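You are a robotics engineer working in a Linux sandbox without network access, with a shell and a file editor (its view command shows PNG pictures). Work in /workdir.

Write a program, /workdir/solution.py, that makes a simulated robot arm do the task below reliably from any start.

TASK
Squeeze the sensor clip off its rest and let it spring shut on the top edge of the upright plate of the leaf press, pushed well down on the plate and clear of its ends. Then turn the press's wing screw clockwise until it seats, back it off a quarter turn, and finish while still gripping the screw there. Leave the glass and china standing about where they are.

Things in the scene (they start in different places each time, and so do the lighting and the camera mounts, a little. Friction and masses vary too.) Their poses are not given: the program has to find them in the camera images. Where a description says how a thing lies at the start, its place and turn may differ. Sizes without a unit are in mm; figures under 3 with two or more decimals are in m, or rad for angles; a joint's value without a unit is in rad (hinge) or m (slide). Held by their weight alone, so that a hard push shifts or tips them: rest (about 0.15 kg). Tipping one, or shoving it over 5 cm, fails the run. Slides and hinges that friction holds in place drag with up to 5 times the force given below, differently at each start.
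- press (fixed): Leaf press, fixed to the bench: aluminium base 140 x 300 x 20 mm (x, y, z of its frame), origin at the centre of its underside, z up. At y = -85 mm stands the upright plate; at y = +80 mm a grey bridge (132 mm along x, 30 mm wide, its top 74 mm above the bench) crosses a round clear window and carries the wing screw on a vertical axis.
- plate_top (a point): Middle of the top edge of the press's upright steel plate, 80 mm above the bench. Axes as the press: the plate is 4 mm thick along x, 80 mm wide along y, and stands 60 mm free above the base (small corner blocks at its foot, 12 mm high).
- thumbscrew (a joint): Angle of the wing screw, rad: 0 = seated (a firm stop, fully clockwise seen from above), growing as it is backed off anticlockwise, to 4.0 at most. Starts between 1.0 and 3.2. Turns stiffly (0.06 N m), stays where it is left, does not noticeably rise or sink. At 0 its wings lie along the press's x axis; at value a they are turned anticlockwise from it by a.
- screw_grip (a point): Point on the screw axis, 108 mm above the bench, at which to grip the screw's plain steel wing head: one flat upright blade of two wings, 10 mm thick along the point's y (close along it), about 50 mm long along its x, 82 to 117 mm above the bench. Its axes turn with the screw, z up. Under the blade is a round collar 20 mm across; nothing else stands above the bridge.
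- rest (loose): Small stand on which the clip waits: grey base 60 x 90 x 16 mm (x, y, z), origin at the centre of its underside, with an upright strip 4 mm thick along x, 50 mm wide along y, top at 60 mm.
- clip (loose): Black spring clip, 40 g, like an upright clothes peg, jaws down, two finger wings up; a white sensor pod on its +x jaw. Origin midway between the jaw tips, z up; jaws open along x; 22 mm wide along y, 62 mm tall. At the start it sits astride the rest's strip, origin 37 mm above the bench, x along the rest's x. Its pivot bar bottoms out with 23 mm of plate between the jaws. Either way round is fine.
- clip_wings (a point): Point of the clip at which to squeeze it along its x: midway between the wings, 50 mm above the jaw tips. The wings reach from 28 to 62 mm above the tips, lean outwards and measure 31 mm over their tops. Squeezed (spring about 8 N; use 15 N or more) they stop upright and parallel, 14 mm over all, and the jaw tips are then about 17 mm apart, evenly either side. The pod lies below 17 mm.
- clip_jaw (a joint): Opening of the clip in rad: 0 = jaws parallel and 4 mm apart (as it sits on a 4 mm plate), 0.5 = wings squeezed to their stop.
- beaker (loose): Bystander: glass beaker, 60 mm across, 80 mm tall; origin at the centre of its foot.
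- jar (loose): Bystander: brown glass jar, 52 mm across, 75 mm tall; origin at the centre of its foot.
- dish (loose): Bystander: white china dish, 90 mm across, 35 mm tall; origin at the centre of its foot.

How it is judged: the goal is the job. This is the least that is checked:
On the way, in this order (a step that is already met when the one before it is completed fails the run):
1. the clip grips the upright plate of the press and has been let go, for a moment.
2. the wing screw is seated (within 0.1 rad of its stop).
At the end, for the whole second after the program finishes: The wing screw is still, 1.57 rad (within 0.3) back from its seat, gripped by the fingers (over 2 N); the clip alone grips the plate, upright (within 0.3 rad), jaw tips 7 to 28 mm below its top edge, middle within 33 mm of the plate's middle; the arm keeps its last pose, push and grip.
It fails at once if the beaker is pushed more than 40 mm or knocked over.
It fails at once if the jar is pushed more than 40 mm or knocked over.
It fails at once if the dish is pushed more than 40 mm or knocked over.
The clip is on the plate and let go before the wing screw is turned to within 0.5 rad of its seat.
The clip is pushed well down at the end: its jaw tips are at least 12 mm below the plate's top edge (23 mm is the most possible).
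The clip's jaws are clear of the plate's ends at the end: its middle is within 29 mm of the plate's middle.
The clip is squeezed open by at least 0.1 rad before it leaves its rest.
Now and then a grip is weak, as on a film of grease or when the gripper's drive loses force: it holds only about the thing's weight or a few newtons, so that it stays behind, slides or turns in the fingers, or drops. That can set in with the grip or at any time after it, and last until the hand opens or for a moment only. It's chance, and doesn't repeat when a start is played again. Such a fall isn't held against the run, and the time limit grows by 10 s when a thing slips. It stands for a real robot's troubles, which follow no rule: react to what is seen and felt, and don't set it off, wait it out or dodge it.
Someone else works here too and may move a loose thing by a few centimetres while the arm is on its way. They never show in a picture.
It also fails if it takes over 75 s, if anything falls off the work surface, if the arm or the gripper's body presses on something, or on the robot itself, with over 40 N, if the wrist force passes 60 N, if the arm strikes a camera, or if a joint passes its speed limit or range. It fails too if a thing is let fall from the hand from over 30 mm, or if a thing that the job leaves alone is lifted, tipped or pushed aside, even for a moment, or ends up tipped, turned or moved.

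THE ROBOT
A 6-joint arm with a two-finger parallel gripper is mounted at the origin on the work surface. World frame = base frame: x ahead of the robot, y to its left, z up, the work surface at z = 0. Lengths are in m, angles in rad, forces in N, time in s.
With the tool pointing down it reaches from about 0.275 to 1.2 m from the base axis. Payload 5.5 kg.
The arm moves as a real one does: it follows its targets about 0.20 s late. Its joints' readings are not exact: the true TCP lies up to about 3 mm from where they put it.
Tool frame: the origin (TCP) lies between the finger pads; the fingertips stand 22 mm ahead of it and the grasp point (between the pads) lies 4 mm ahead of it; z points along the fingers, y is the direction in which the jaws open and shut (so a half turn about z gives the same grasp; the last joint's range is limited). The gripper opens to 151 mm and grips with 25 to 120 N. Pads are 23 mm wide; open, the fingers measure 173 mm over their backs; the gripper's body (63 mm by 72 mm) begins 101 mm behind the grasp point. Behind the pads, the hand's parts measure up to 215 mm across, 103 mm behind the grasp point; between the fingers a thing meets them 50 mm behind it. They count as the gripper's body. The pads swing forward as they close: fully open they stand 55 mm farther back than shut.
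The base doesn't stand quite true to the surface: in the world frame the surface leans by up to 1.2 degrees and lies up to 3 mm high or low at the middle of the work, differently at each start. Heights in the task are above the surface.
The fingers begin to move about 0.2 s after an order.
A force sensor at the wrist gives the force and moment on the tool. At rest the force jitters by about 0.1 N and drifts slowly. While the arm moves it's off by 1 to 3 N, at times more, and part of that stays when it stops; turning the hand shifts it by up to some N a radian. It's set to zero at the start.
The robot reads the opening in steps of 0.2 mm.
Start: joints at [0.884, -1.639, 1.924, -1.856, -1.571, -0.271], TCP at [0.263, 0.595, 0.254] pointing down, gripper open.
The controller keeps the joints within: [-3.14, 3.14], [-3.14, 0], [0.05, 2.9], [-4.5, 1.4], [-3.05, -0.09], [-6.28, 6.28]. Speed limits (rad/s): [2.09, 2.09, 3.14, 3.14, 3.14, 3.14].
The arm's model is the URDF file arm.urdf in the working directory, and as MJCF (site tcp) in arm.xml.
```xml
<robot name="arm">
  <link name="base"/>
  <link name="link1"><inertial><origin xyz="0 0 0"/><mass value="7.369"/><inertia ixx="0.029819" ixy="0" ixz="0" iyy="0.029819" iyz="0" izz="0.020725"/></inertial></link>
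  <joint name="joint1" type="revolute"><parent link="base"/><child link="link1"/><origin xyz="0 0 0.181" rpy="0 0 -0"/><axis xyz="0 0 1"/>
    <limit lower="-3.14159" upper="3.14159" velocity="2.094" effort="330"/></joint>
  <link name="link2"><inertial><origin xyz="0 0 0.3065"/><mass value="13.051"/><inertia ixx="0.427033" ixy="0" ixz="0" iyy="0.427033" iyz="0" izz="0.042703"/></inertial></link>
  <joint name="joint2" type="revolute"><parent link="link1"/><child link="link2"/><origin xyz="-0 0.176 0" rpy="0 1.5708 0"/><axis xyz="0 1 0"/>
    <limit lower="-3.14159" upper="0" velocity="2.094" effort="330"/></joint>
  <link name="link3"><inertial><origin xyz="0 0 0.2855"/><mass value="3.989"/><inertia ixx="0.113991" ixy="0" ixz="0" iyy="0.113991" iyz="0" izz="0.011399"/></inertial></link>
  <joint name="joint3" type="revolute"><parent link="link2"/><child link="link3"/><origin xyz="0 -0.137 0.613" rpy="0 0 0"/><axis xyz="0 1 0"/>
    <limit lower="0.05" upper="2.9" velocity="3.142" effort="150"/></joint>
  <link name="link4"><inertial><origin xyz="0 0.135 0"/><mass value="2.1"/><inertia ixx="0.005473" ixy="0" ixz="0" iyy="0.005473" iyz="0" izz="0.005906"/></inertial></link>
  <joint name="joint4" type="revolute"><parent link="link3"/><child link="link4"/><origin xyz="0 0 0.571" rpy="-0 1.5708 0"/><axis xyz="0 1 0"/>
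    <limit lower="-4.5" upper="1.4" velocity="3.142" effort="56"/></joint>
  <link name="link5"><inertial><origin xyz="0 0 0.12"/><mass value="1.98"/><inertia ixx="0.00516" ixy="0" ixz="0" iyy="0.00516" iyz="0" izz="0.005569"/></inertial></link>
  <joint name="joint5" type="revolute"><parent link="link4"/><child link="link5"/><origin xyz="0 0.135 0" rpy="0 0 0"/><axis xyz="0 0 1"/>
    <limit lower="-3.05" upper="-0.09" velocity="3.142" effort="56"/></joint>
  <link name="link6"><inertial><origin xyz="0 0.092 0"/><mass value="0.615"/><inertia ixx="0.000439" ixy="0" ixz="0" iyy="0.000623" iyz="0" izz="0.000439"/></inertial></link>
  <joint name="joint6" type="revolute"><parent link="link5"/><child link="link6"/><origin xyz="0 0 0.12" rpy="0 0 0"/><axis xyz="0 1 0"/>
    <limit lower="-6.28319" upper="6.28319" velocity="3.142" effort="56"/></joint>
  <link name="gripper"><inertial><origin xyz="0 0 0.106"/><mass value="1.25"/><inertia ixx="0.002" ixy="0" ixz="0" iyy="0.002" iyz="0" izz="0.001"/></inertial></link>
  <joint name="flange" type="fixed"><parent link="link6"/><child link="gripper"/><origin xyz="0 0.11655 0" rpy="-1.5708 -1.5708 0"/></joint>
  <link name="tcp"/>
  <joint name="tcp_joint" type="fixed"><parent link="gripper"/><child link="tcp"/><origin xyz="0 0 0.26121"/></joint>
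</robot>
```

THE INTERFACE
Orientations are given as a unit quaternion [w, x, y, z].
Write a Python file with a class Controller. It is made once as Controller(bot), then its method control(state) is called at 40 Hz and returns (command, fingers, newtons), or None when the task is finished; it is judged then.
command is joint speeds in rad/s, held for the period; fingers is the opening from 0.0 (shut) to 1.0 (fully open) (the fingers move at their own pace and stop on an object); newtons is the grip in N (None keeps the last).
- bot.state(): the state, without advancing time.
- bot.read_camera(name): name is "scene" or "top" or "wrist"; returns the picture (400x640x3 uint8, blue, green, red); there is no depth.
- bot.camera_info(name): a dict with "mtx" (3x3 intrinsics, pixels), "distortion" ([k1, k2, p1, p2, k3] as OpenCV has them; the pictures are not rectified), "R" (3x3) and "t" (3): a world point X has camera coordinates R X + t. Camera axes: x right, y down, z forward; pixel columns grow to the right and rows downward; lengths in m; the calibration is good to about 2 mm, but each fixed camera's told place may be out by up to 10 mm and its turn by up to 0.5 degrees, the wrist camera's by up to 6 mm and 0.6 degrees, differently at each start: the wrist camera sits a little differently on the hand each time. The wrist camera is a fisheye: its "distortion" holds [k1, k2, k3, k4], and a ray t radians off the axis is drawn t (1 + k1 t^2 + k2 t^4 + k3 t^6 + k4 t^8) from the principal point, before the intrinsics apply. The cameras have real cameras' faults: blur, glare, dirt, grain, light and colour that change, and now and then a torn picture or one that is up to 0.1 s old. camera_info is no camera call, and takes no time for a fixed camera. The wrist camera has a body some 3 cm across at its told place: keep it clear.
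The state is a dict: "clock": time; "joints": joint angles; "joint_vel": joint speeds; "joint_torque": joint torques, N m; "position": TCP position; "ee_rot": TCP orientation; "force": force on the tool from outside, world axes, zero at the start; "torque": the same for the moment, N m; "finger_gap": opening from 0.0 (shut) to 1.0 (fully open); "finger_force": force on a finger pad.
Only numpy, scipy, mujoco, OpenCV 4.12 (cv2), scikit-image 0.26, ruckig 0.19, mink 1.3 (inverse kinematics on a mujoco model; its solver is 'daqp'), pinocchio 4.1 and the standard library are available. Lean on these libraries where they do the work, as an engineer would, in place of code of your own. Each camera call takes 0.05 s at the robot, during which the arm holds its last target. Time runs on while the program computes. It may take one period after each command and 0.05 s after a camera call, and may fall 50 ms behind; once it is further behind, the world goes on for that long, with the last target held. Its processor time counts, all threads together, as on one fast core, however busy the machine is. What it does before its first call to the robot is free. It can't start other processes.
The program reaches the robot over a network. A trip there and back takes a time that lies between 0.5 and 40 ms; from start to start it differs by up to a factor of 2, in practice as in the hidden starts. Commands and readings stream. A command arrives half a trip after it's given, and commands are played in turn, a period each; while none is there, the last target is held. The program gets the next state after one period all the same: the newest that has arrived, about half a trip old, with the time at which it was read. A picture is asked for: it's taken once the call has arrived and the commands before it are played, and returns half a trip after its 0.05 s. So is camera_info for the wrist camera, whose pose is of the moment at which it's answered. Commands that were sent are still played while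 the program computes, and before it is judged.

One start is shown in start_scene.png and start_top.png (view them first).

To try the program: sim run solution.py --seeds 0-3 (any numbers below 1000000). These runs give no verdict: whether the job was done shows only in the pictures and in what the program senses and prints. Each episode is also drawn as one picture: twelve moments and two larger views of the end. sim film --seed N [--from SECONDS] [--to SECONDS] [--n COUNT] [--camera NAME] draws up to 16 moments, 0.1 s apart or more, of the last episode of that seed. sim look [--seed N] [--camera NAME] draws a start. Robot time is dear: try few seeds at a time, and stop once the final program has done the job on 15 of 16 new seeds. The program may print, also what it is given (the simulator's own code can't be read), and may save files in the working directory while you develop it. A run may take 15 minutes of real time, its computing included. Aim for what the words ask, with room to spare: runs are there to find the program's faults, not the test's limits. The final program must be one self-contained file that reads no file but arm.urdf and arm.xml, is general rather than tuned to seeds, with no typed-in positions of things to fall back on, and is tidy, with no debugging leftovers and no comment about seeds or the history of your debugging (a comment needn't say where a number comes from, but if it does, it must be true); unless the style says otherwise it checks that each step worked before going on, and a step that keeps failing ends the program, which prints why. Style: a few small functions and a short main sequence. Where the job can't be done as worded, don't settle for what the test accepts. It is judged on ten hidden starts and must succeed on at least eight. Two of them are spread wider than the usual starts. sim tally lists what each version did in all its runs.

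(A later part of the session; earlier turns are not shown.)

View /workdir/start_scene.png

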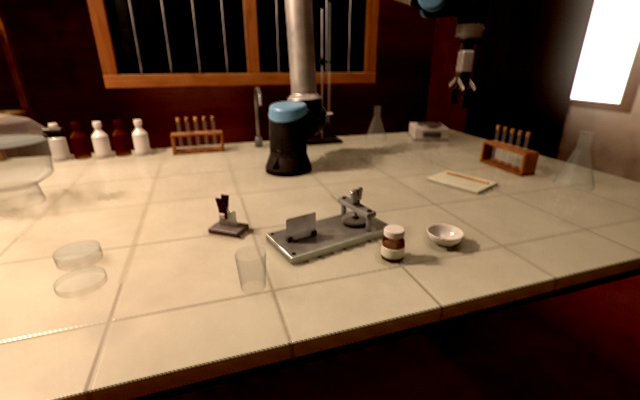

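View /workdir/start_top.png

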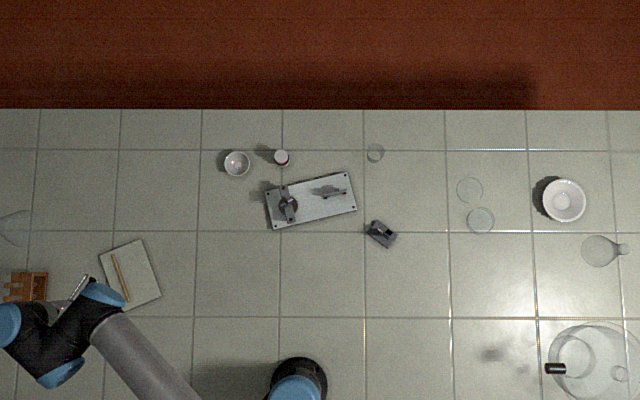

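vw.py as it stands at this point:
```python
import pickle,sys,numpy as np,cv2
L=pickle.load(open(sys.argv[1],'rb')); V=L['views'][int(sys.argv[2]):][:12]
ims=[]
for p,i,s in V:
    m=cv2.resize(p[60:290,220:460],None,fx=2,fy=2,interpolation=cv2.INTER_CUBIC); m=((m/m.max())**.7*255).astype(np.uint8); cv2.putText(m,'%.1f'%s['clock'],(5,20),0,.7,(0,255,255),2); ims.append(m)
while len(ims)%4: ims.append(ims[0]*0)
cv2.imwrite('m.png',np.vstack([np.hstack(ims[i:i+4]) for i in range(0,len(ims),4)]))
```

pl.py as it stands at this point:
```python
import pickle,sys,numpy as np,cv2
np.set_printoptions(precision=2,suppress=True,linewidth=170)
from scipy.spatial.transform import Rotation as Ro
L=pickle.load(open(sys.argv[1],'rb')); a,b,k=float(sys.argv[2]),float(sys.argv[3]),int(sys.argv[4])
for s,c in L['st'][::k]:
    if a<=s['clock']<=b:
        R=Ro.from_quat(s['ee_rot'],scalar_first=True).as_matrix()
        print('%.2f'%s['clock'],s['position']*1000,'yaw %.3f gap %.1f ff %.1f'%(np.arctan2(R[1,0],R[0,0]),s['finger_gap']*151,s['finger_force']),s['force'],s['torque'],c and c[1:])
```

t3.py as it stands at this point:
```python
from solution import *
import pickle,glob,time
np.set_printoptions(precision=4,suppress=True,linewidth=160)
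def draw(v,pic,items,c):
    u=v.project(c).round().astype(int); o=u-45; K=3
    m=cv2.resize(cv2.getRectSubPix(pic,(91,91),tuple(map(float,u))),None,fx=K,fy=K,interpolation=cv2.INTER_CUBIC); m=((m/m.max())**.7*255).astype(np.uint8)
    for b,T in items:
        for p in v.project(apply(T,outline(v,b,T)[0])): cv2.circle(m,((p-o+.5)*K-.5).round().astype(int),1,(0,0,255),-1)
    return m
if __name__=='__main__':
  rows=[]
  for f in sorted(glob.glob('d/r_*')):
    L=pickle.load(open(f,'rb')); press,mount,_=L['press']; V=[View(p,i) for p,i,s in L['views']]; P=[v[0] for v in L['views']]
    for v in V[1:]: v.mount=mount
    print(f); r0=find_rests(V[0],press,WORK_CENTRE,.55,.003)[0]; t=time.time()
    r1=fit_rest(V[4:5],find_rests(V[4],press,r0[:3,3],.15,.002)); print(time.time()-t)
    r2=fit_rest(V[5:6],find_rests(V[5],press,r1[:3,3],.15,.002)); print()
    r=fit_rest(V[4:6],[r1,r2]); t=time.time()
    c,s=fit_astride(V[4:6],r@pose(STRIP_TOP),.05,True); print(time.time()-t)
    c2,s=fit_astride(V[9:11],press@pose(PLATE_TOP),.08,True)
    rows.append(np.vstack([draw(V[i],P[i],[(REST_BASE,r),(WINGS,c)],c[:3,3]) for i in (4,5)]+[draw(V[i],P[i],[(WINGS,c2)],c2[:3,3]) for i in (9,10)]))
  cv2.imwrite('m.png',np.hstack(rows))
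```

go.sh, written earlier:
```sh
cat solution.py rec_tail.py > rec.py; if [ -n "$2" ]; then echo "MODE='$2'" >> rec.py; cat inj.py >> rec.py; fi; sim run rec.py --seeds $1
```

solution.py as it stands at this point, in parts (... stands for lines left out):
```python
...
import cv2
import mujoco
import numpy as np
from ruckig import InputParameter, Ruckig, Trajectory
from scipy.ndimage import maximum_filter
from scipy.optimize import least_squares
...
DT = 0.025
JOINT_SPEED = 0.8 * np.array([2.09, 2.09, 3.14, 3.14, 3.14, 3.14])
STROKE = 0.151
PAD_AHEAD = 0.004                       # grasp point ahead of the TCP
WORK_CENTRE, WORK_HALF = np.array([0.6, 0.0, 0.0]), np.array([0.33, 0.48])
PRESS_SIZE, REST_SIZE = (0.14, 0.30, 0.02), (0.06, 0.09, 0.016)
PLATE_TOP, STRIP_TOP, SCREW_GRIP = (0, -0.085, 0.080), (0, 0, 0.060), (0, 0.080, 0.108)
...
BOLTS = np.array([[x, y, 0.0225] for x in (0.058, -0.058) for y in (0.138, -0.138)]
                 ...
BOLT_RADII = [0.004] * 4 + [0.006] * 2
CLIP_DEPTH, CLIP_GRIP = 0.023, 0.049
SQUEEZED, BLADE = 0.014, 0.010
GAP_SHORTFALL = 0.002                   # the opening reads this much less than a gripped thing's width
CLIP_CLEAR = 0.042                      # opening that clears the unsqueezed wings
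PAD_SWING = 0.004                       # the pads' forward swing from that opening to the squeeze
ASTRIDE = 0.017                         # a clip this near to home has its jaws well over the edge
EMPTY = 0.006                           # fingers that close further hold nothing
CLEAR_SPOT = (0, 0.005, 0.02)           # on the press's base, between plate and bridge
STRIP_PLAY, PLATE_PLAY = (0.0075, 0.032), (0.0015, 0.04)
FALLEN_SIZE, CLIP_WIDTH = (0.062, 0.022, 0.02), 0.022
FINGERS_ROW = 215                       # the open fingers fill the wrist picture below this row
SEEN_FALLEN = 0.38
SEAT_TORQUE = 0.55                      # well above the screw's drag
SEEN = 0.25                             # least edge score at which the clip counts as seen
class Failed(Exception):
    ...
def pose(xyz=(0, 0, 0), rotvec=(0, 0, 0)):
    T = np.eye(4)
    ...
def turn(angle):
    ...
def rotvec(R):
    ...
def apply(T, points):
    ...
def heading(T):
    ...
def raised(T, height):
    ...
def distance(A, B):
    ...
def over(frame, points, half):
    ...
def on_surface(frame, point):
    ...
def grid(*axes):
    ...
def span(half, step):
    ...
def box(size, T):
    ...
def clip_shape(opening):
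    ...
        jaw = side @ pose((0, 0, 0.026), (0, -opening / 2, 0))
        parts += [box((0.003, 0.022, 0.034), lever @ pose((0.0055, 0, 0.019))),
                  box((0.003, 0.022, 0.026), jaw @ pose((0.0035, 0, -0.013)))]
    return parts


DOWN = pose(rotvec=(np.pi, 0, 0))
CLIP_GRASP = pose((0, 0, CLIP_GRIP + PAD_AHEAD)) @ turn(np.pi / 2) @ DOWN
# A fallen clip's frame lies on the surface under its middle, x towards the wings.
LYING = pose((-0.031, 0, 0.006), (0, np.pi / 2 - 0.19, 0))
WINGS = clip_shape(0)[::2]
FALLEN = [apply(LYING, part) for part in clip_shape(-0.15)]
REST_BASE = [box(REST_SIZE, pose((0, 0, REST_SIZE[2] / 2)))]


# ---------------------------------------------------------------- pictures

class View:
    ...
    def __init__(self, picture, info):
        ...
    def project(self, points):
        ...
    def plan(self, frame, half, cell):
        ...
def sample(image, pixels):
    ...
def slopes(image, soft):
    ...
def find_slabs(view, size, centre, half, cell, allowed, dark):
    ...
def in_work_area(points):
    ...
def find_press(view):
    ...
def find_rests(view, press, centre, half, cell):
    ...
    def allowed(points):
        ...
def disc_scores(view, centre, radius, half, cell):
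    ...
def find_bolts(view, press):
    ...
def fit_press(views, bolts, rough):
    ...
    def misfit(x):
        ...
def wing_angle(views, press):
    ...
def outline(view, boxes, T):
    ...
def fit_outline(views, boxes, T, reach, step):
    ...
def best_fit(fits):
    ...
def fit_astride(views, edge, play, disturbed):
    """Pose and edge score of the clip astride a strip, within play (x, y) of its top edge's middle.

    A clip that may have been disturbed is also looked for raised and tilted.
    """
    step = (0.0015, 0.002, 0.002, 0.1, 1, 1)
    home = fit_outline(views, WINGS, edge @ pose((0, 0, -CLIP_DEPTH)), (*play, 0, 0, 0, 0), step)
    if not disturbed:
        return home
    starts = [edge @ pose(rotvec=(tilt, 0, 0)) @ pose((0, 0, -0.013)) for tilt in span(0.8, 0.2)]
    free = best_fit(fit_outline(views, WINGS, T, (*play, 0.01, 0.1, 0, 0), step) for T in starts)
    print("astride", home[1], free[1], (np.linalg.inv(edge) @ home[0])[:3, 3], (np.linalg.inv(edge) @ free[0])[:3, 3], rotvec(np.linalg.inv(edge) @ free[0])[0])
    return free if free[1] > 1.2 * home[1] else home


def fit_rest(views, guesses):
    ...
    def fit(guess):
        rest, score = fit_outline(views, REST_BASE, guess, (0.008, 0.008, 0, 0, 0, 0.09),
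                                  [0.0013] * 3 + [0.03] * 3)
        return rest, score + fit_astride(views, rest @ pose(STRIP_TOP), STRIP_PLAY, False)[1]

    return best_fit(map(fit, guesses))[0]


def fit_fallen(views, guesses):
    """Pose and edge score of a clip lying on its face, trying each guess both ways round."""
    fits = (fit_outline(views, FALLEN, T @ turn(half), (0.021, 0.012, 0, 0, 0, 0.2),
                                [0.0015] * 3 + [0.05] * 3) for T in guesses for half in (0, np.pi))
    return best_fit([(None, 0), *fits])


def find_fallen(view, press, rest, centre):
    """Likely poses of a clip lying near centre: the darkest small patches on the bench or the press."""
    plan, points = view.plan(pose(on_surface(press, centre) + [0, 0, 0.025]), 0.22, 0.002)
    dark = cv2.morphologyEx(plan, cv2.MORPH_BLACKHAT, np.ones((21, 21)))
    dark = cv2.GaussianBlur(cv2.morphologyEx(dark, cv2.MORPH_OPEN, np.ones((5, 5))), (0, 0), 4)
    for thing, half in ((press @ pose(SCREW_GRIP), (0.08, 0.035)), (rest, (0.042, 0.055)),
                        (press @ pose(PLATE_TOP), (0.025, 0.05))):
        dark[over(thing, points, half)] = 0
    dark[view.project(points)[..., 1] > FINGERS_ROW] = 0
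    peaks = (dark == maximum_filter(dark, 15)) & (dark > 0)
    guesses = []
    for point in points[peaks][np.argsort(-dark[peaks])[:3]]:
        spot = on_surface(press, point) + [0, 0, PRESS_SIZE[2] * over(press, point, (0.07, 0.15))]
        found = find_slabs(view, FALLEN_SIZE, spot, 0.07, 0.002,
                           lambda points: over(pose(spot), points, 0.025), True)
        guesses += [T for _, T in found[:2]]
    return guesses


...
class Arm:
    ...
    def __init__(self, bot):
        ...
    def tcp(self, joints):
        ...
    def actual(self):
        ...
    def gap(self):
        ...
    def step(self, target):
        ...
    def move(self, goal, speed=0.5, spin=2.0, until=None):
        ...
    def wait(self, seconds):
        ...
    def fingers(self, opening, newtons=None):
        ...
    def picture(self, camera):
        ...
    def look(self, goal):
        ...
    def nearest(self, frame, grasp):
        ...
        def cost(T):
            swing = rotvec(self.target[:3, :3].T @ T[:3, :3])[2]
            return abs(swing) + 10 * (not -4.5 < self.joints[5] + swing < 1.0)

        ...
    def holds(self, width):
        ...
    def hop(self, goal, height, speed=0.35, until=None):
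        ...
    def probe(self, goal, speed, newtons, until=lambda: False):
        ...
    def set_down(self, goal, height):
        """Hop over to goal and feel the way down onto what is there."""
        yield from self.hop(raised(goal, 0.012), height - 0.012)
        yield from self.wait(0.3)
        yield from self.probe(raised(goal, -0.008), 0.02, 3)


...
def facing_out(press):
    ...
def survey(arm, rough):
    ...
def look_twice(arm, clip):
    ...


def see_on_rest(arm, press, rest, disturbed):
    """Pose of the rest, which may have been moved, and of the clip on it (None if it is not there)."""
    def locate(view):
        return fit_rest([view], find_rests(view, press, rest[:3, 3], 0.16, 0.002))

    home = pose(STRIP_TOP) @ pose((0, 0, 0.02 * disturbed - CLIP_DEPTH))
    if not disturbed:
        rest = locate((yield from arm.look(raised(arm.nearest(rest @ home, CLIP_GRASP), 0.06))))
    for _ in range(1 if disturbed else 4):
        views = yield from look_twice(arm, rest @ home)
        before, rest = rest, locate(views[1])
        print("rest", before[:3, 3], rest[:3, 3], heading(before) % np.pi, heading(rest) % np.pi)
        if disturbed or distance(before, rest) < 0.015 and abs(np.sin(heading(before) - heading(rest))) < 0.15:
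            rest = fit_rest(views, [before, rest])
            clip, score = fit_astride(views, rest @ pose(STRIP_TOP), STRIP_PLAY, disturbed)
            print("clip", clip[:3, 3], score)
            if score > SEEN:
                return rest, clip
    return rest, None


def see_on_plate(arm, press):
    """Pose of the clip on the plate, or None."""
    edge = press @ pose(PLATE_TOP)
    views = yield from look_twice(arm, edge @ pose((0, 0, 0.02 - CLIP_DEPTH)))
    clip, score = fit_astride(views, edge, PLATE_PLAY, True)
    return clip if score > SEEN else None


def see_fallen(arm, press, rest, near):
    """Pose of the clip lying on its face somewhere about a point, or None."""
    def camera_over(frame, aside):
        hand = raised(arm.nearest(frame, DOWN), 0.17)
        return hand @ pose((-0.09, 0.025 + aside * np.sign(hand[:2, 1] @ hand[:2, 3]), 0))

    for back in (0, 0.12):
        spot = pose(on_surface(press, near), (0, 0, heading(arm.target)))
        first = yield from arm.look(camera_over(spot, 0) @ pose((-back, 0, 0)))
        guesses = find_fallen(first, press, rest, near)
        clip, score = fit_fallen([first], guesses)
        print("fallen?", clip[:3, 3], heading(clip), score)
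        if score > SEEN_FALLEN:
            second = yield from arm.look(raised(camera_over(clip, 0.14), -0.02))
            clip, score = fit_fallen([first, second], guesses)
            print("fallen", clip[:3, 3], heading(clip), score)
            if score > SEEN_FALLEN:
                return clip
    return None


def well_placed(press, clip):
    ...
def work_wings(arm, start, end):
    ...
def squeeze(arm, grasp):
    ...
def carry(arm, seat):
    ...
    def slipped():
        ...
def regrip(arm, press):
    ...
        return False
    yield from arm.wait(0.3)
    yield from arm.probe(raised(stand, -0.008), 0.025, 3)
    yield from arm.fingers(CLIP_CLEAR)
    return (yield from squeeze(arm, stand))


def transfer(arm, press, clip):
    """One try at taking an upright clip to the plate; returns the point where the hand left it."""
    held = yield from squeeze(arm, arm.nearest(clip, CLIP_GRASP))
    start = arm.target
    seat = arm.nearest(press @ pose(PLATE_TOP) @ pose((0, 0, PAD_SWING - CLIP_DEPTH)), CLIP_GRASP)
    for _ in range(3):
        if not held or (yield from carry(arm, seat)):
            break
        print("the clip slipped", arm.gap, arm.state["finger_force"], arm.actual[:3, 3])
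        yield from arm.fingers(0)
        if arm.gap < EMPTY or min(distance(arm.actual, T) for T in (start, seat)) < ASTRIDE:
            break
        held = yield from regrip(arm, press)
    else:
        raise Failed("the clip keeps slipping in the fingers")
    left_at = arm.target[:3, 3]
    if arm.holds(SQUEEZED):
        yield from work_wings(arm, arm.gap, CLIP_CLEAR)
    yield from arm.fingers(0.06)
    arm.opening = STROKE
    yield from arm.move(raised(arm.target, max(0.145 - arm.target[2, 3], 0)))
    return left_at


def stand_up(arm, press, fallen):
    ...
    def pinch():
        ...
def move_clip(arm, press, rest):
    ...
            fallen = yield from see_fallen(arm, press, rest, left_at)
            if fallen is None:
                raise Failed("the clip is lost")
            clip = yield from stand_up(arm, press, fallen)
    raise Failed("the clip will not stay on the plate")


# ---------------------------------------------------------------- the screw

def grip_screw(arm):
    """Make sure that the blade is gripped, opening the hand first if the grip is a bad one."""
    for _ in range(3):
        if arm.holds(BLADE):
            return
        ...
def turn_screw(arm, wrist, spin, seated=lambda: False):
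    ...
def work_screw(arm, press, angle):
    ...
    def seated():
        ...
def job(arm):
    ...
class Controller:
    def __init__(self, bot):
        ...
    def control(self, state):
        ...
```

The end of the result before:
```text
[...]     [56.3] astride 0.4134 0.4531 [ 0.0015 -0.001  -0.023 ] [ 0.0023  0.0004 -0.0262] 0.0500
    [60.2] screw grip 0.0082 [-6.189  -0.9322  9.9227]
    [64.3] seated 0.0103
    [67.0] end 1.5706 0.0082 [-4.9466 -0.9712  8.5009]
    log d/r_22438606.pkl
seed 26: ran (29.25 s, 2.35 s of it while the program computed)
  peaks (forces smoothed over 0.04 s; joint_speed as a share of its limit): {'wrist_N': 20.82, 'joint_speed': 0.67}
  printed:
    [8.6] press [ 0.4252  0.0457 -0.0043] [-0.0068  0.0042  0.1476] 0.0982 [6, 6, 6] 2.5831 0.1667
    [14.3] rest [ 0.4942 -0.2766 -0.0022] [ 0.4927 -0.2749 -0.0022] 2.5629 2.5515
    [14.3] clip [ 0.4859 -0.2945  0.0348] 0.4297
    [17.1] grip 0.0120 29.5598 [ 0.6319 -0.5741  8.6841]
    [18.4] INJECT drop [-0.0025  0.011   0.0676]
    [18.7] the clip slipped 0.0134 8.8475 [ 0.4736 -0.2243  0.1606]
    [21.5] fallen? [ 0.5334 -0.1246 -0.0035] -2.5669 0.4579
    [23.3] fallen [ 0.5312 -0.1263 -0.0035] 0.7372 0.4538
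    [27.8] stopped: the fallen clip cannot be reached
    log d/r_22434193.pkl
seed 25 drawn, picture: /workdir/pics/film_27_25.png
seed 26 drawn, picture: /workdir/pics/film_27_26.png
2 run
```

```bash
cd /workdir; python vw.py d/r_22434193.pkl 7; python pl.py d/r_22434193.pkl 27 27.9 4; python pl.py d/r_22438606.pkl 29 53 1 | awk '{print}' > /tmp/o; python - <<'E'
import pickle,numpy as np
L=pickle.load(open('d/r_22438606.pkl','rb'))
for s,c in L['st'][::3]:
    if np.linalg.norm(s['force'])>9 and s['clock']<58: print(round(s['clock'],2),s['force'].round(1),s['position'].round(4))
E
sim film --seed 25 --from 33 --to 48 --n 12 --camera scene
```

View /workdir/m.png

View /workdir/pics/film_27_25.png

```text
27.07 [ 543.83 -114.86   61.68] yaw 0.737 gap 41.9 ff 0.0 [-0.36  0.13 -0.18] [ 0.02 -0.01  0.01] (0.27814569536423844, 30)
27.18 [ 543.84 -114.85   58.18] yaw 0.737 gap 41.9 ff 0.0 [-0.08  0.34 -0.05] [ 0.01 -0.01 -0.  ] (0.27814569536423844, 30)
27.27 [ 543.83 -114.85   54.67] yaw 0.737 gap 41.9 ff 0.0 [ 0.15  0.35 -0.04] [ 0.01 -0.01  0.01] (0.27814569536423844, 30)
27.38 [ 543.84 -114.83   51.17] yaw 0.737 gap 41.9 ff 0.0 [0.09 0.15 0.23] [ 0.01 -0.01 -0.  ] (0.27814569536423844, 30)
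27.48 [ 543.83 -114.85   47.67] yaw 0.737 gap 41.9 ff 0.0 [-0.11  0.26  0.01] [ 0.01  0.01 -0.01] (0.27814569536423844, 30)
27.57 [ 543.83 -114.85   44.18] yaw 0.737 gap 41.9 ff 0.0 [-0.07  0.33  0.13] [ 0.02 -0.   -0.01] (0.27814569536423844, 30)
27.68 [ 543.83 -114.84   40.66] yaw 0.737 gap 41.9 ff 0.0 [-0.11  0.31  0.08] [ 0.02 -0.   -0.  ] (0.27814569536423844, 30)
27.77 [ 543.84 -114.85   37.19] yaw 0.737 gap 41.9 ff 4.1 [-1.77  1.81  7.46] [0.73 0.74 0.01] (0.27814569536423844, 30)
17.07 [1.4 1.7 9.9] [ 0.4131 -0.3297  0.0971]
40.42 [ 4.5 -0.  17.8] [0.4969 0.0427 0.0517]
40.5 [ 6.3  0.3 28.1] [0.4973 0.0426 0.0512]
40.58 [ 1.8  0.4 12.8] [0.4973 0.0426 0.0516]
42.08 [-1.3 10.9 -0.4] [0.5066 0.0421 0.0528]
46.8 [-1.6  0.5 10.3] [0.4742 0.0448 0.0557]
46.88 [ 3.2 -0.1  9.9] [0.4747 0.0447 0.0567]
51.98 [-2.6  0.9 12.8] [ 0.5573 -0.0529  0.1144]
52.05 [-3.   1.  12.5] [ 0.5576 -0.0531  0.1144]
52.12 [-1.6  0.6 10. ] [ 0.5576 -0.053   0.1144]
picture: /workdir/pics/part_1_25.png
```

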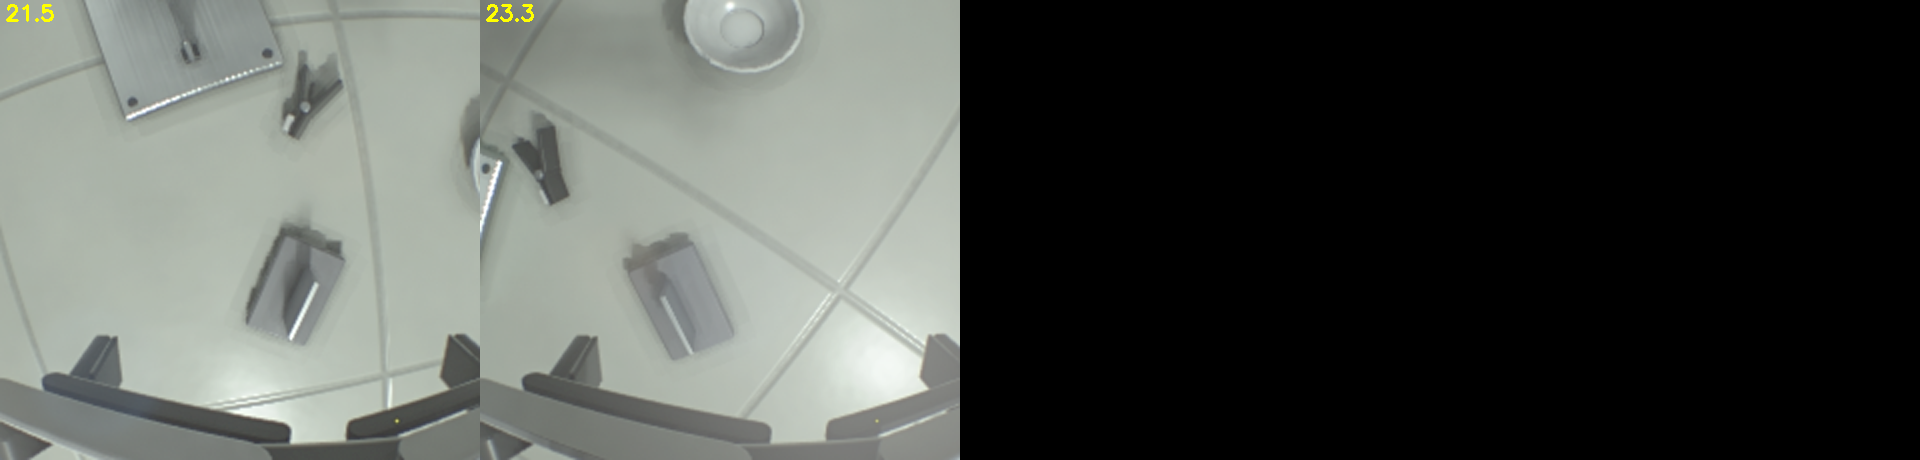

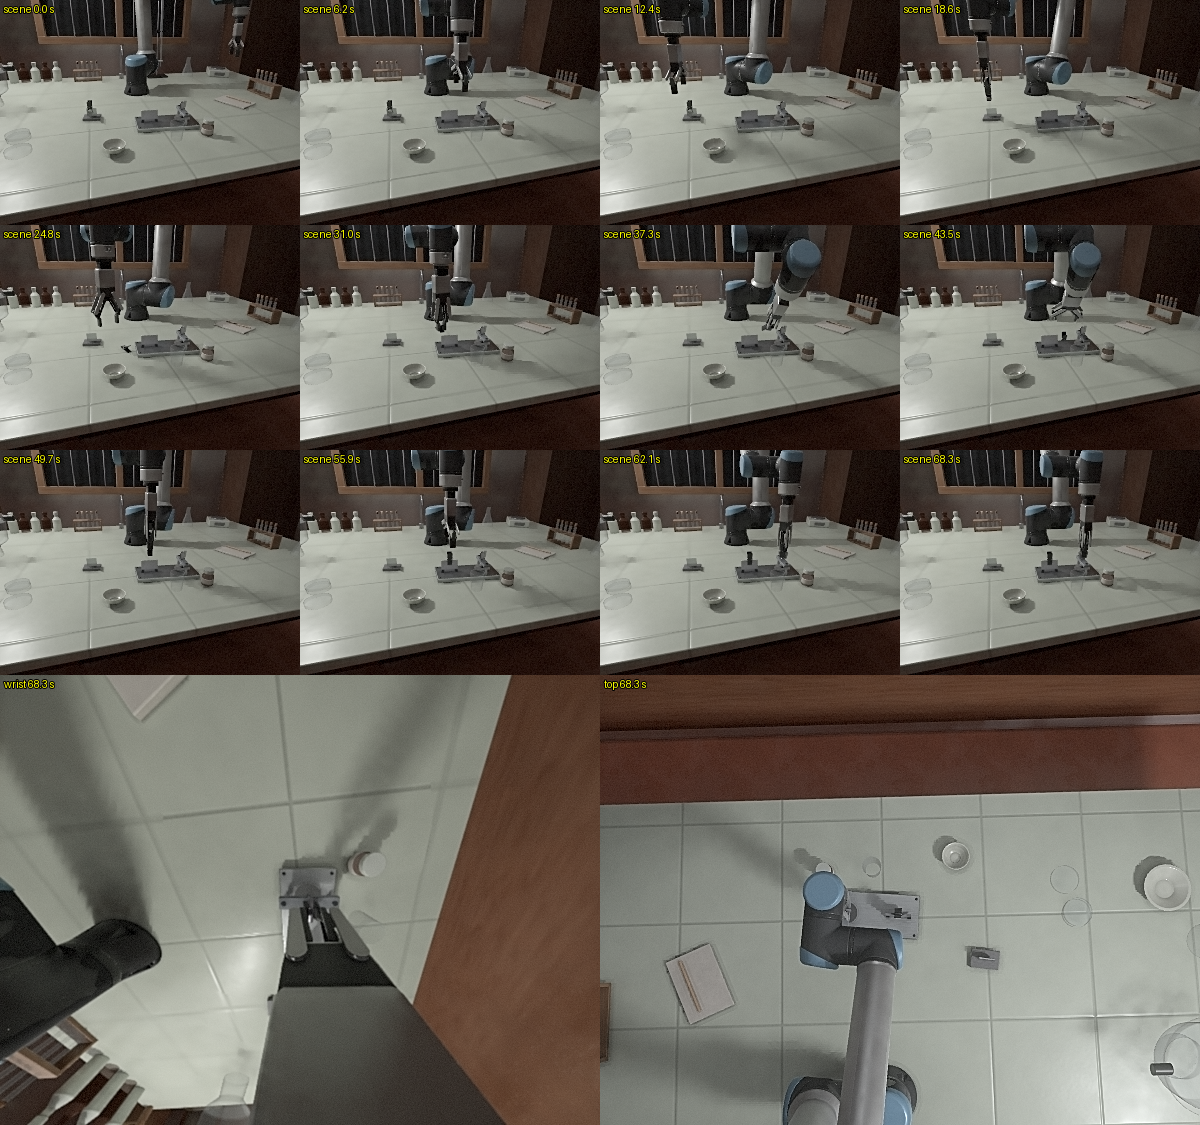

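```bash
cd /workdir; cp d/r_22420506.pkl d/r_22434193.pkl d/r_22438606.pkl drops/; cat > t7.py <<'E'
from solution import *
from t3 import draw
import pickle,glob,solution as S
np.set_printoptions(precision=2,suppress=True)
SIDE=pose((-.031,0,.011),np.ones(3)*2*np.pi/3/3**.5)
def shape(o,th):
    parts=[box((.007,.022,.03),pose((0,0,.015)))]
    for side in (turn(0),turn(np.pi)):
        parts.append(box((th,.022,.038),side@pose((0,0,.026),(0,.25-o/2,0))@pose((.0055,0,.017))))
    return parts
data=[]
for f in sorted(glob.glob('drops/r_*')):
    L=pickle.load(open(f,'rb')); press,mount,_=L['press']; V=[View(p,i) for p,i,s in L['views']]; P=[v[0] for v in L['views']]
    for v in V[1:]: v.mount=mount
    r=fit_rest(V[4:5],find_rests(V[4],press,find_rests(V[0],press,WORK_CENTRE,.55,.003)[0][:3,3],.15,.002))
    i=7 if '38606' in f else len(V)-2
    near=-V[i].info['R'].T@V[i].info['t']
    data.append((V[i:i+2],P[i:i+2],find_fallen(V[i],press,r,near)))
sl=S.slopes
def darkness(views,B,T):
    o=0
    for v in views:
        m=np.zeros(v.grey.shape,np.uint8)
        for b in B: cv2.fillConvexPoly(m,cv2.convexHull((v.project(apply(T,b))*16).astype(np.int32)),1,shift=4)
        ring=cv2.dilate(m,np.ones((7,7)))>cv2.dilate(m,np.ones((3,3)))
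        o+=(v.grey[ring].mean()-v.grey[m>0].mean())/2
    return o
for soft in (.15,.5):
  S.slopes=lambda im,s:sl(im,soft); print(soft); cols=[]
  for V,P,G in data:
    row=[];ims=[]
    for B in (FALLEN,[apply(SIDE,b) for b in clip_shape(-.15)],[apply(SIDE,b) for b in shape(-.15,.003)]):
        c,s=best_fit(fit_outline(V,B,T@turn(h),(.021,.018,0,0,0,.3),[.002]*3+[.075]*3) for T in G for h in (0,np.pi)); row+=[s,darkness(V,B,c)]; ims.append(draw(V[1],P[1],[(B,c)],c[:3,3])[20:-20,20:-20])
    print(np.array(row)); cols.append(np.vstack(ims))
  cv2.imwrite(f'm{int(soft>.2)}.png',np.hstack(cols))
E
python t7.py
```

View /workdir/m0.png

```text
0.15
[0.44 0.41 0.25 0.19 0.28 0.22]
[0.47 0.46 0.29 0.36 0.31 0.32]
[0.54 0.57 0.25 0.41 0.29 0.47]
[0.63 0.69 0.3  0.49 0.34 0.5 ]
[0.54 0.57 0.32 0.29 0.32 0.3 ]
[0.47 0.45 0.45 0.51 0.46 0.52]
[0.45 0.5  0.44 0.48 0.45 0.48]
[0.64 0.72 0.32 0.29 0.34 0.26]
0.5
[0.27 0.37 0.13 0.19 0.15 0.19]
[0.28 0.43 0.16 0.36 0.17 0.36]
[0.35 0.59 0.14 0.41 0.15 0.44]
[0.44 0.69 0.19 0.5  0.22 0.5 ]
[0.33 0.56 0.17 0.3  0.17 0.27]
[0.27 0.43 0.29 0.51 0.29 0.52]
[0.27 0.5  0.26 0.48 0.26 0.48]
[0.41 0.73 0.17 0.29 0.2  0.29]
```

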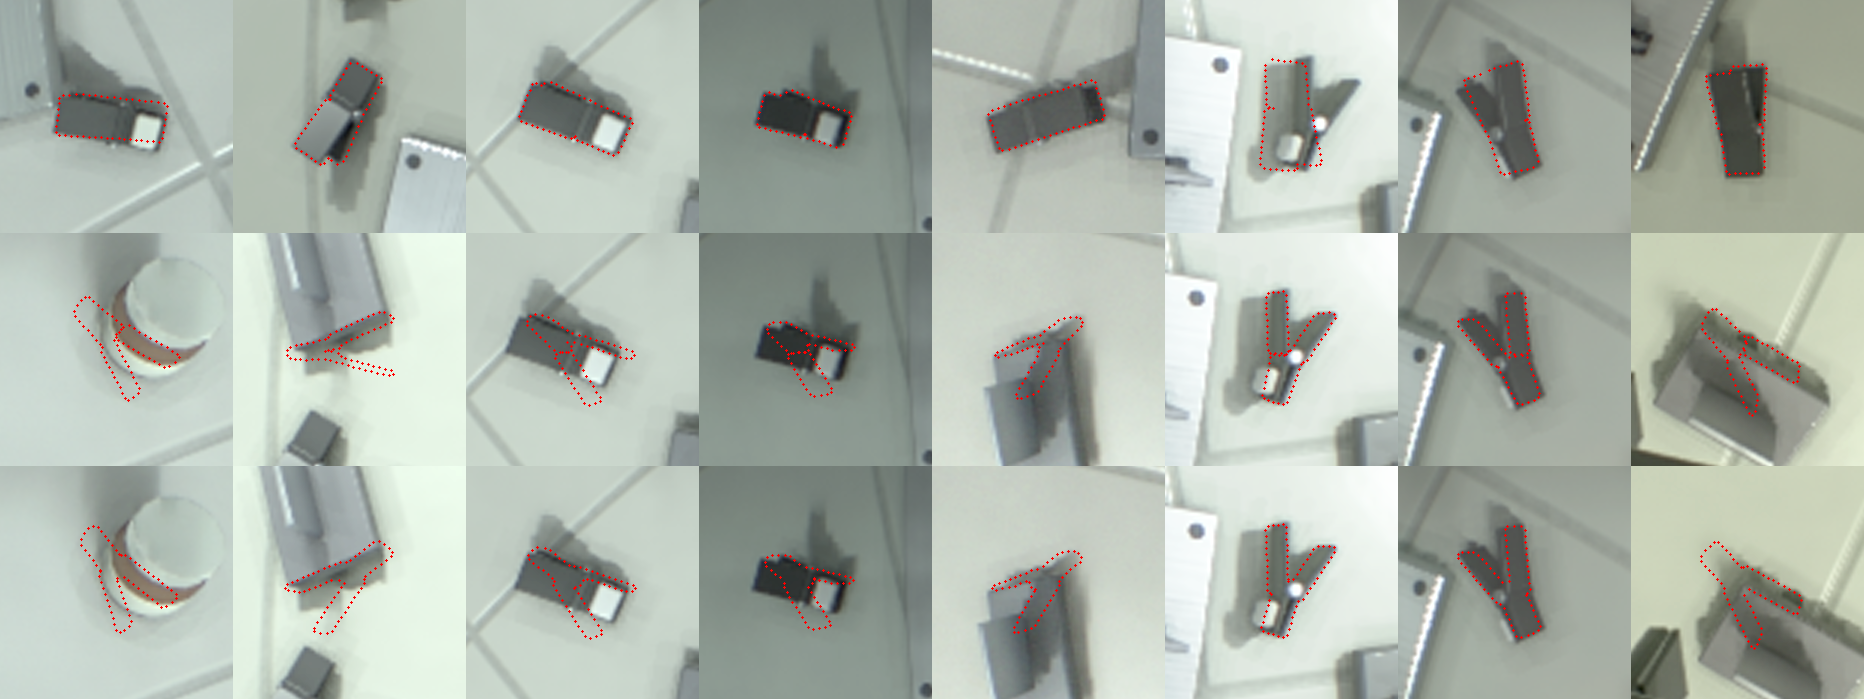

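```bash
cd /workdir; python - <<'E'
s=open('solution.py').read()
def rep(a,b):
    global s
    assert a in s,a
    s=s.replace(a,b)
rep('''LYING = pose((-0.031, 0, 0.006), (0, np.pi / 2 - 0.19, 0))
''','''LYING = {"face": pose((-0.031, 0, 0.006), (0, np.pi / 2 - 0.19, 0)),
         "side": pose((-0.031, 0, 0.011), (0, np.pi / 2, 0)) @ turn(np.pi / 2)}
''')
rep("FALLEN = [apply(LYING, part) for part in clip_shape(-0.15)]","FALLEN = {way: [apply(T, part) for part in clip_shape(-0.15)] for way, T in LYING.items()}")
a=s.index('def fit_fallen'); b=s.index('def find_fallen')
s=s[:a]+'''def fit_fallen(views, guesses):
    """Frame, score and way of lying of a fallen clip, trying each guess both ways round."""
    fits = [(None, 0, None)]
    for way, weight in (("face", 1.0), ("side", 1.3)):      # thin edges score less
        for start in (T @ turn(half) for T in guesses for half in (0, np.pi)):
            T, score = fit_outline(views, FALLEN[way], start, (0.02, 0.018, 0, 0, 0, 0.3),
                                   [0.002] * 3 + [0.075] * 3)
            fits.append((T, weight * score, way))
    return best_fit(fits)


'''+s[b:]
rep('''"""Pose of the clip lying on its face somewhere about a point, or None."""''','''"""Frame and way of lying of the clip, fallen somewhere about a point."""''')
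rep("clip, score = fit_fallen([first], guesses)","clip, score, way = fit_fallen([first], guesses)")
rep("clip, score = fit_fallen([first, second], guesses)","clip, score, way = fit_fallen([first, second], guesses)")
rep('print("fallen", clip[:3, 3], heading(clip), score)','print("fallen", clip[:3, 3], heading(clip), score, way)')
rep('''                return clip
    return None
''','''                return clip, way
    raise Failed("the clip is lost, or lies where the fingers cannot get at it")
''')
rep('''            swing = rotvec(self.target[:3, :3].T @ T[:3, :3])[2]
            return abs(swing) + 10 * (not -4.5 < self.joints[5] + swing < 1.0)''','''            swing = rotvec(self.target[:3, :3].T @ T[:3, :3])
            return np.linalg.norm(swing) + 10 * (T[2, 2] > 0 or not -4.5 < self.joints[5] + swing[2] < 1.0)''')
a=s.index('def transfer'); b=s.index('# ---------------------------------------------------------------- the screw')
s=s[:a]+'''def transfer(arm, press, clip, hold):
    """One try at taking the clip to the plate; returns the point where the hand left it."""
    held = yield from squeeze(arm, arm.nearest(clip, hold))
    start = arm.target
    for _ in range(3):
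        seat = arm.nearest(press @ pose(PLATE_TOP) @ BOTTOMED, hold @ pose((0, 0, -PAD_SWING)))
        if not held or (yield from carry(arm, seat)):
            break
        print("the clip slipped", arm.gap, arm.state["finger_force"], arm.actual[:3, 3])
        yield from arm.fingers(0)
        if arm.gap < EMPTY or min(distance(arm.actual, T) for T in (start, seat)) < ASTRIDE:
            break
        held, hold = (yield from regrip(arm, press)), CLIP_GRASP
    else:
        raise Failed("the clip keeps slipping in the fingers")
    left_at = arm.target[:3, 3]
    if arm.holds(SQUEEZED):
        yield from work_wings(arm, arm.gap, CLIP_CLEAR)
    yield from arm.fingers(0.06)
    arm.opening = STROKE
    yield from arm.move(raised(arm.target, max(0.145 - arm.target[2, 3], 0)))
    return left_at


def pinch(arm, width):
    yield from arm.fingers(0, 30)
    print("pinch", arm.gap, arm.state["force"])
    if not arm.holds(width):
        raise Failed("the fallen clip cannot be gripped")


def lay_on_press(arm, press, fallen, way):
    """Lay a fallen clip on the press's base, wings outwards, and lean the open hand 45 degrees over it.

    Returns the clip's pose and the hand's pose relative to it.
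    """
    wings = pose((0.017, 0, 0.023))
    grasp = arm.nearest(fallen @ wings, DOWN @ pose((0, 0, -PAD_AHEAD)))
    width, opening = (CLIP_WIDTH, CLIP_CLEAR) if way == "face" else (SQUEEZED, 0.054)
    arm.opening = opening
    yield from arm.move(raised(grasp, 0.13))
    yield from arm.move(raised(grasp, 0.085))
    yield from arm.wait(0.3)
    if (yield from arm.probe(grasp, 0.035, 5)):
        raise Failed("the fallen clip cannot be reached")
    yield from pinch(arm, width)
    hold = np.linalg.inv(fallen) @ grasp
    laid = facing_out(press) @ pose((0.022, 0, PRESS_SIZE[2]))
    yield from arm.set_down(laid @ hold, 0.085)
    if not arm.holds(width):
        raise Failed("the clip fell a second time")
    yield from arm.fingers(opening)
    hold = wings @ pose(rotvec=(0, np.pi / 4, 0)) @ np.linalg.inv(wings) @ hold
    yield from arm.move(laid @ hold, spin=1.2)
    return laid @ LYING[way], np.linalg.inv(LYING[way]) @ hold


def stand_up(arm, press, hold):
    """Turn a clip that lies on its face upright and lean it on the press's side; returns its pose."""
    wall = facing_out(press) @ pose((-PRESS_SIZE[0] / 2, 0, 0))
    yield from pinch(arm, CLIP_WIDTH)
    yield from arm.move(raised(arm.target, 0.09), 0.2)
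    yield from arm.move(arm.target @ turn(np.pi / 2 if arm.joints[5] < -1.5 else -np.pi / 2))
    yield from arm.set_down(wall @ pose((-0.022, 0, 0.003), (0, 0.3, 0)) @ turn(np.pi) @ hold, 0.06)
    yield from arm.move(raised(arm.target, 0.001))
    yield from arm.wait(0.2)
    yield from arm.probe(pose(0.02 * wall[:3, 0]) @ arm.target, 0.015, 2.5)
    yield from arm.fingers(CLIP_CLEAR)
    yield from arm.move(raised(arm.target, 0.09))
    arm.opening = STROKE
    clip = wall @ pose((-0.021, 0, 0))
    yield from arm.move(raised(arm.nearest(clip, CLIP_GRASP), 0.09))
    return clip


def recover(arm, press, rest, near):
    """Find a fallen clip and make it ready to be squeezed; returns its pose and how to hold it."""
    fallen, way = yield from see_fallen(arm, press, rest, near)
    clip, hold = yield from lay_on_press(arm, press, fallen, way)
    if way == "side":
        return clip, hold
    return (yield from stand_up(arm, press, hold)), CLIP_GRASP


def move_clip(arm, press, rest):
    """Take the clip to the plate, finding it again after each try, until it is seen well placed."""
    rest, clip = yield from see_on_rest(arm, press, rest, False)
    if clip is None:
        raise Failed("the clip is not seen on its rest")
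    hold = CLIP_GRASP
    for _ in range(4):
        left_at = yield from transfer(arm, press, clip, hold)
        clip, hold = None, CLIP_GRASP
        if over(press @ pose(PLATE_TOP), left_at, (0.03, 0.06)):
            clip = yield from see_on_plate(arm, press)
            if clip is not None and well_placed(press, clip):
                return
        elif over(rest, left_at, (0.03, 0.05)):
            rest, clip = yield from see_on_rest(arm, press, rest, True)
        if clip is None:
            clip, hold = yield from recover(arm, press, rest, left_at)
    raise Failed("the clip will not stay on the plate")


'''+s[b:]
rep("CLIP_GRASP = pose(","BOTTOMED = pose((0, 0, -CLIP_DEPTH))    # the clip, pushed home, from the edge that it is on\nCLIP_GRASP = pose(")
rep("edge @ pose((0, 0, -CLIP_DEPTH)), (*play","edge @ BOTTOMED, (*play")
rep("pose(STRIP_TOP) @ pose((0, 0, 0.02 * disturbed - CLIP_DEPTH))","raised(pose(STRIP_TOP) @ BOTTOMED, 0.02 * disturbed)")
rep("edge @ pose((0, 0, 0.02 - CLIP_DEPTH))","raised(edge @ BOTTOMED, 0.02)")
rep("yield from self.probe(raised(goal, -0.008), 0.02, 3)","yield from self.probe(raised(goal, -0.01), 0.015, 3)")
open('solution.py','w').write(s)
E
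sh go.sh 26 drop; sh go.sh 27 weak; sh go.sh 28 stay;  sh go.sh 29 high; sh go.sh 30 screw
```

```text
seed 26: ran (27.49 s, 1.87 s of it while the program computed)
  peaks (forces smoothed over 0.04 s; joint_speed as a share of its limit): {'wrist_N': 64.01, 'joint_speed': 0.67}
  printed:
    [7.9] press [ 0.4253  0.0458 -0.004 ] [-0.0074  0.0039  0.1492] 0.1291 [6, 6, 6] 2.5831 0.1663
    [13.6] rest [ 0.4947 -0.2765 -0.0017] [ 0.4939 -0.2771 -0.0017] 2.5554 2.5965
    [13.6] clip [ 0.4859 -0.2946  0.0353] 0.4335
    [16.4] grip 0.0120 29.5503 [ 0.8356 -0.4743  8.288 ]
    [17.7] INJECT drop [-0.002   0.0081  0.0674]
    [17.9] the clip slipped 0.0134 9.1209 [ 0.475  -0.2322  0.1609]
    [20.8] fallen? [ 0.5313 -0.1256 -0.0031] 1.0854 0.5172
    [22.5] fallen [ 0.5314 -0.1273 -0.0031] 1.1041 0.5326 side
    [27.5] stopped: the fallen clip cannot be reached
    log d/r_22451524.pkl
seed 26 drawn, picture: /workdir/pics/film_28_26.png
1 run
seed 27: ran (43.48 s, 1.5 s of it while the program computed)
  peaks (forces smoothed over 0.04 s; joint_speed as a share of its limit): {'wrist_N': 13.74, 'joint_speed': 0.65}
  printed:
    [8.1] press [ 0.5265 -0.0123  0.0006] [ 0.0142 -0.0096 -0.1203] 0.1775 [6, 6, 6] 1.0821 0.1786
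    [13.7] rest [ 0.6568 -0.147   0.0002] [ 0.6565 -0.1486  0.0002] 2.5218 2.5479
    [13.7] clip [ 0.6602 -0.1444  0.0372] 0.3450
    [16.4] grip 0.0120 29.7525 [ 0.3586 -0.5867  8.1722]
    [17.9] INJECT weak [-0.0338  0.0107  0.0688]
    [18.1] the clip slipped 0.0134 9.2102 [ 0.5567 -0.1118  0.1643]
    [24.2] grip 0.0118 30.0467 [-0.0581  0.193   0.1788]
    [28.5] seat [ 0.0002 -0.0001  0.0013] 0.0118
    [32.9] astride 0.4271 0.4333 [-0.0011  0.001  -0.023 ] [-0.0011 -0.0015 -0.0207] -0.0500
    [36.7] screw grip 0.0081 [-1.4774 -1.3904  5.4359]
    [39.5] seated 0.0113
    [42.2] end 1.5705 0.0081 [-1.7216 -1.017   5.7562]
    log d/r_22456653.pkl
seed 27 drawn, picture: /workdir/pics/film_29_27.png
1 run
seed 28: ran (43.61 s, 1.22 s of it while the program computed)
  peaks (forces smoothed over 0.04 s; joint_speed as a share of its limit): {'wrist_N': 11.55, 'joint_speed': 0.62}
  printed:
    [8.1] press [0.6556 0.0927 0.0012] [ 0.0009 -0.0108 -0.3287] 0.1728 [6, 6, 5] 1.4661 0.0953
    [13.2] rest [ 0.4178 -0.1708 -0.0012] [ 0.4121 -0.1735 -0.0011] 0.8532 0.9432
    [13.2] clip [ 0.4101 -0.1728  0.0358] 0.3500
    [16.0] grip 0.0120 29.4021 [ 0.497  -0.9276  5.8236]
    [16.3] INJECT stay [-0.0007  0.0007  0.005 ]
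    [16.5] the clip slipped 0.0134 8.6237 [ 0.4101 -0.1729  0.1176]
    [23.7] grip 0.0118 30.4366 [ 0.1827 -0.3382  1.1737]
    [28.0] seat [ 0.0001 -0.      0.0012] 0.0118
    [32.4] astride 0.2966 0.3377 [-0.0007 -0.001  -0.023 ] [-0.0015 -0.0035 -0.011 ] -0.1000
    [36.4] screw grip 0.0082 [-0.6681 -1.3904  4.2647]
    [39.6] seated 0.0173
    [42.3] end 1.5705 0.0082 [-1.0405 -1.0957  4.818 ]
    log d/r_22461224.pkl
seed 28 drawn, picture: /workdir/pics/film_30_28.png
1 run
seed 29: ran (37.36 s, 2.46 s of it while the program computed)
  peaks (forces smoothed over 0.04 s; joint_speed as a share of its limit): {'wrist_N': 14.04, 'joint_speed': 0.77}
  printed:
    [7.9] press [ 0.5199  0.1011 -0.0037] [-0.0192  0.0002 -0.1613] 0.1655 [6, 6, 6] 1.6057 0.1482
    [13.6] rest [ 0.4084 -0.3539  0.0052] [ 0.4071 -0.3527  0.0051] 2.6529 2.7093
    [13.6] clip [ 0.4055 -0.3704  0.0422] 0.4204
    [16.4] grip 0.0120 29.9287 [ 1.2929 -1.2916  7.8337]
    [20.1] INJECT high [0.1004 0.3907 0.0365]
    [20.4] seat [-0.     0.     0.017] 0.0195
    [20.4] the clip slipped 0.0195 3.1086 [0.5064 0.0194 0.1289]
    [27.1] grip -0.0000 0.0000 [0.0431 0.0565 0.0844]
    [29.7] fallen? [ 0.5095 -0.0119  0.0184] 2.2304 0.4518
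    [31.6] fallen [0.5009 0.0045 0.0184] -1.9812 0.2978 side
    [33.4] fallen? [ 0.7232  0.083  -0.0038] -1.3458 0.4296
    [35.4] fallen [0.4491 0.0126 0.0178] -1.9966 0.2650 side
    [35.4] stopped: the clip is lost, or lies where the fingers cannot get at it
    log d/r_22466341.pkl
seed 29 drawn, picture: /workdir/pics/film_31_29.png
1 run
seed 30: ran (38.73 s, 2.1 s of it while the program computed)
  peaks (forces smoothed over 0.04 s; joint_speed as a share of its limit): {'wrist_N': 18.42, 'joint_speed': 0.66}
  printed:
    [8.2] press [ 0.4882  0.0311 -0.0041] [-0.0083 -0.0096  0.0648] 0.1720 [6, 6, 6] 1.2217 0.1655
    [13.9] rest [ 0.4922 -0.2929 -0.0016] [ 0.4907 -0.2939 -0.0015] 2.2773 2.2923
    [13.9] clip [ 0.482  -0.3009  0.0354] 0.5168
    [16.7] grip 0.0118 30.0019 [ 0.7669 -0.7953  7.3503]
    [21.3] seat [ 0.0001 -0.0001  0.0005] 0.0118
    [25.7] astride 0.4638 0.4724 [-0.0007 -0.0005 -0.023 ] [-0.0008 -0.0023 -0.0213] -0.0500
    [29.8] screw grip 0.0082 [-8.6031  0.9681 12.4242]
    [30.4] INJECT screw [0.     0.     0.0002]
    [32.1] screw grip 0.0081 [-2.427   3.5502  7.0623]
    [34.5] seated 0.0193
    [37.1] end 1.5706 0.0081 [-9.9748  5.6092 14.432 ]
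    log d/r_22471587.pkl
seed 30 drawn, picture: /workdir/pics/film_32_30.png
1 run
```

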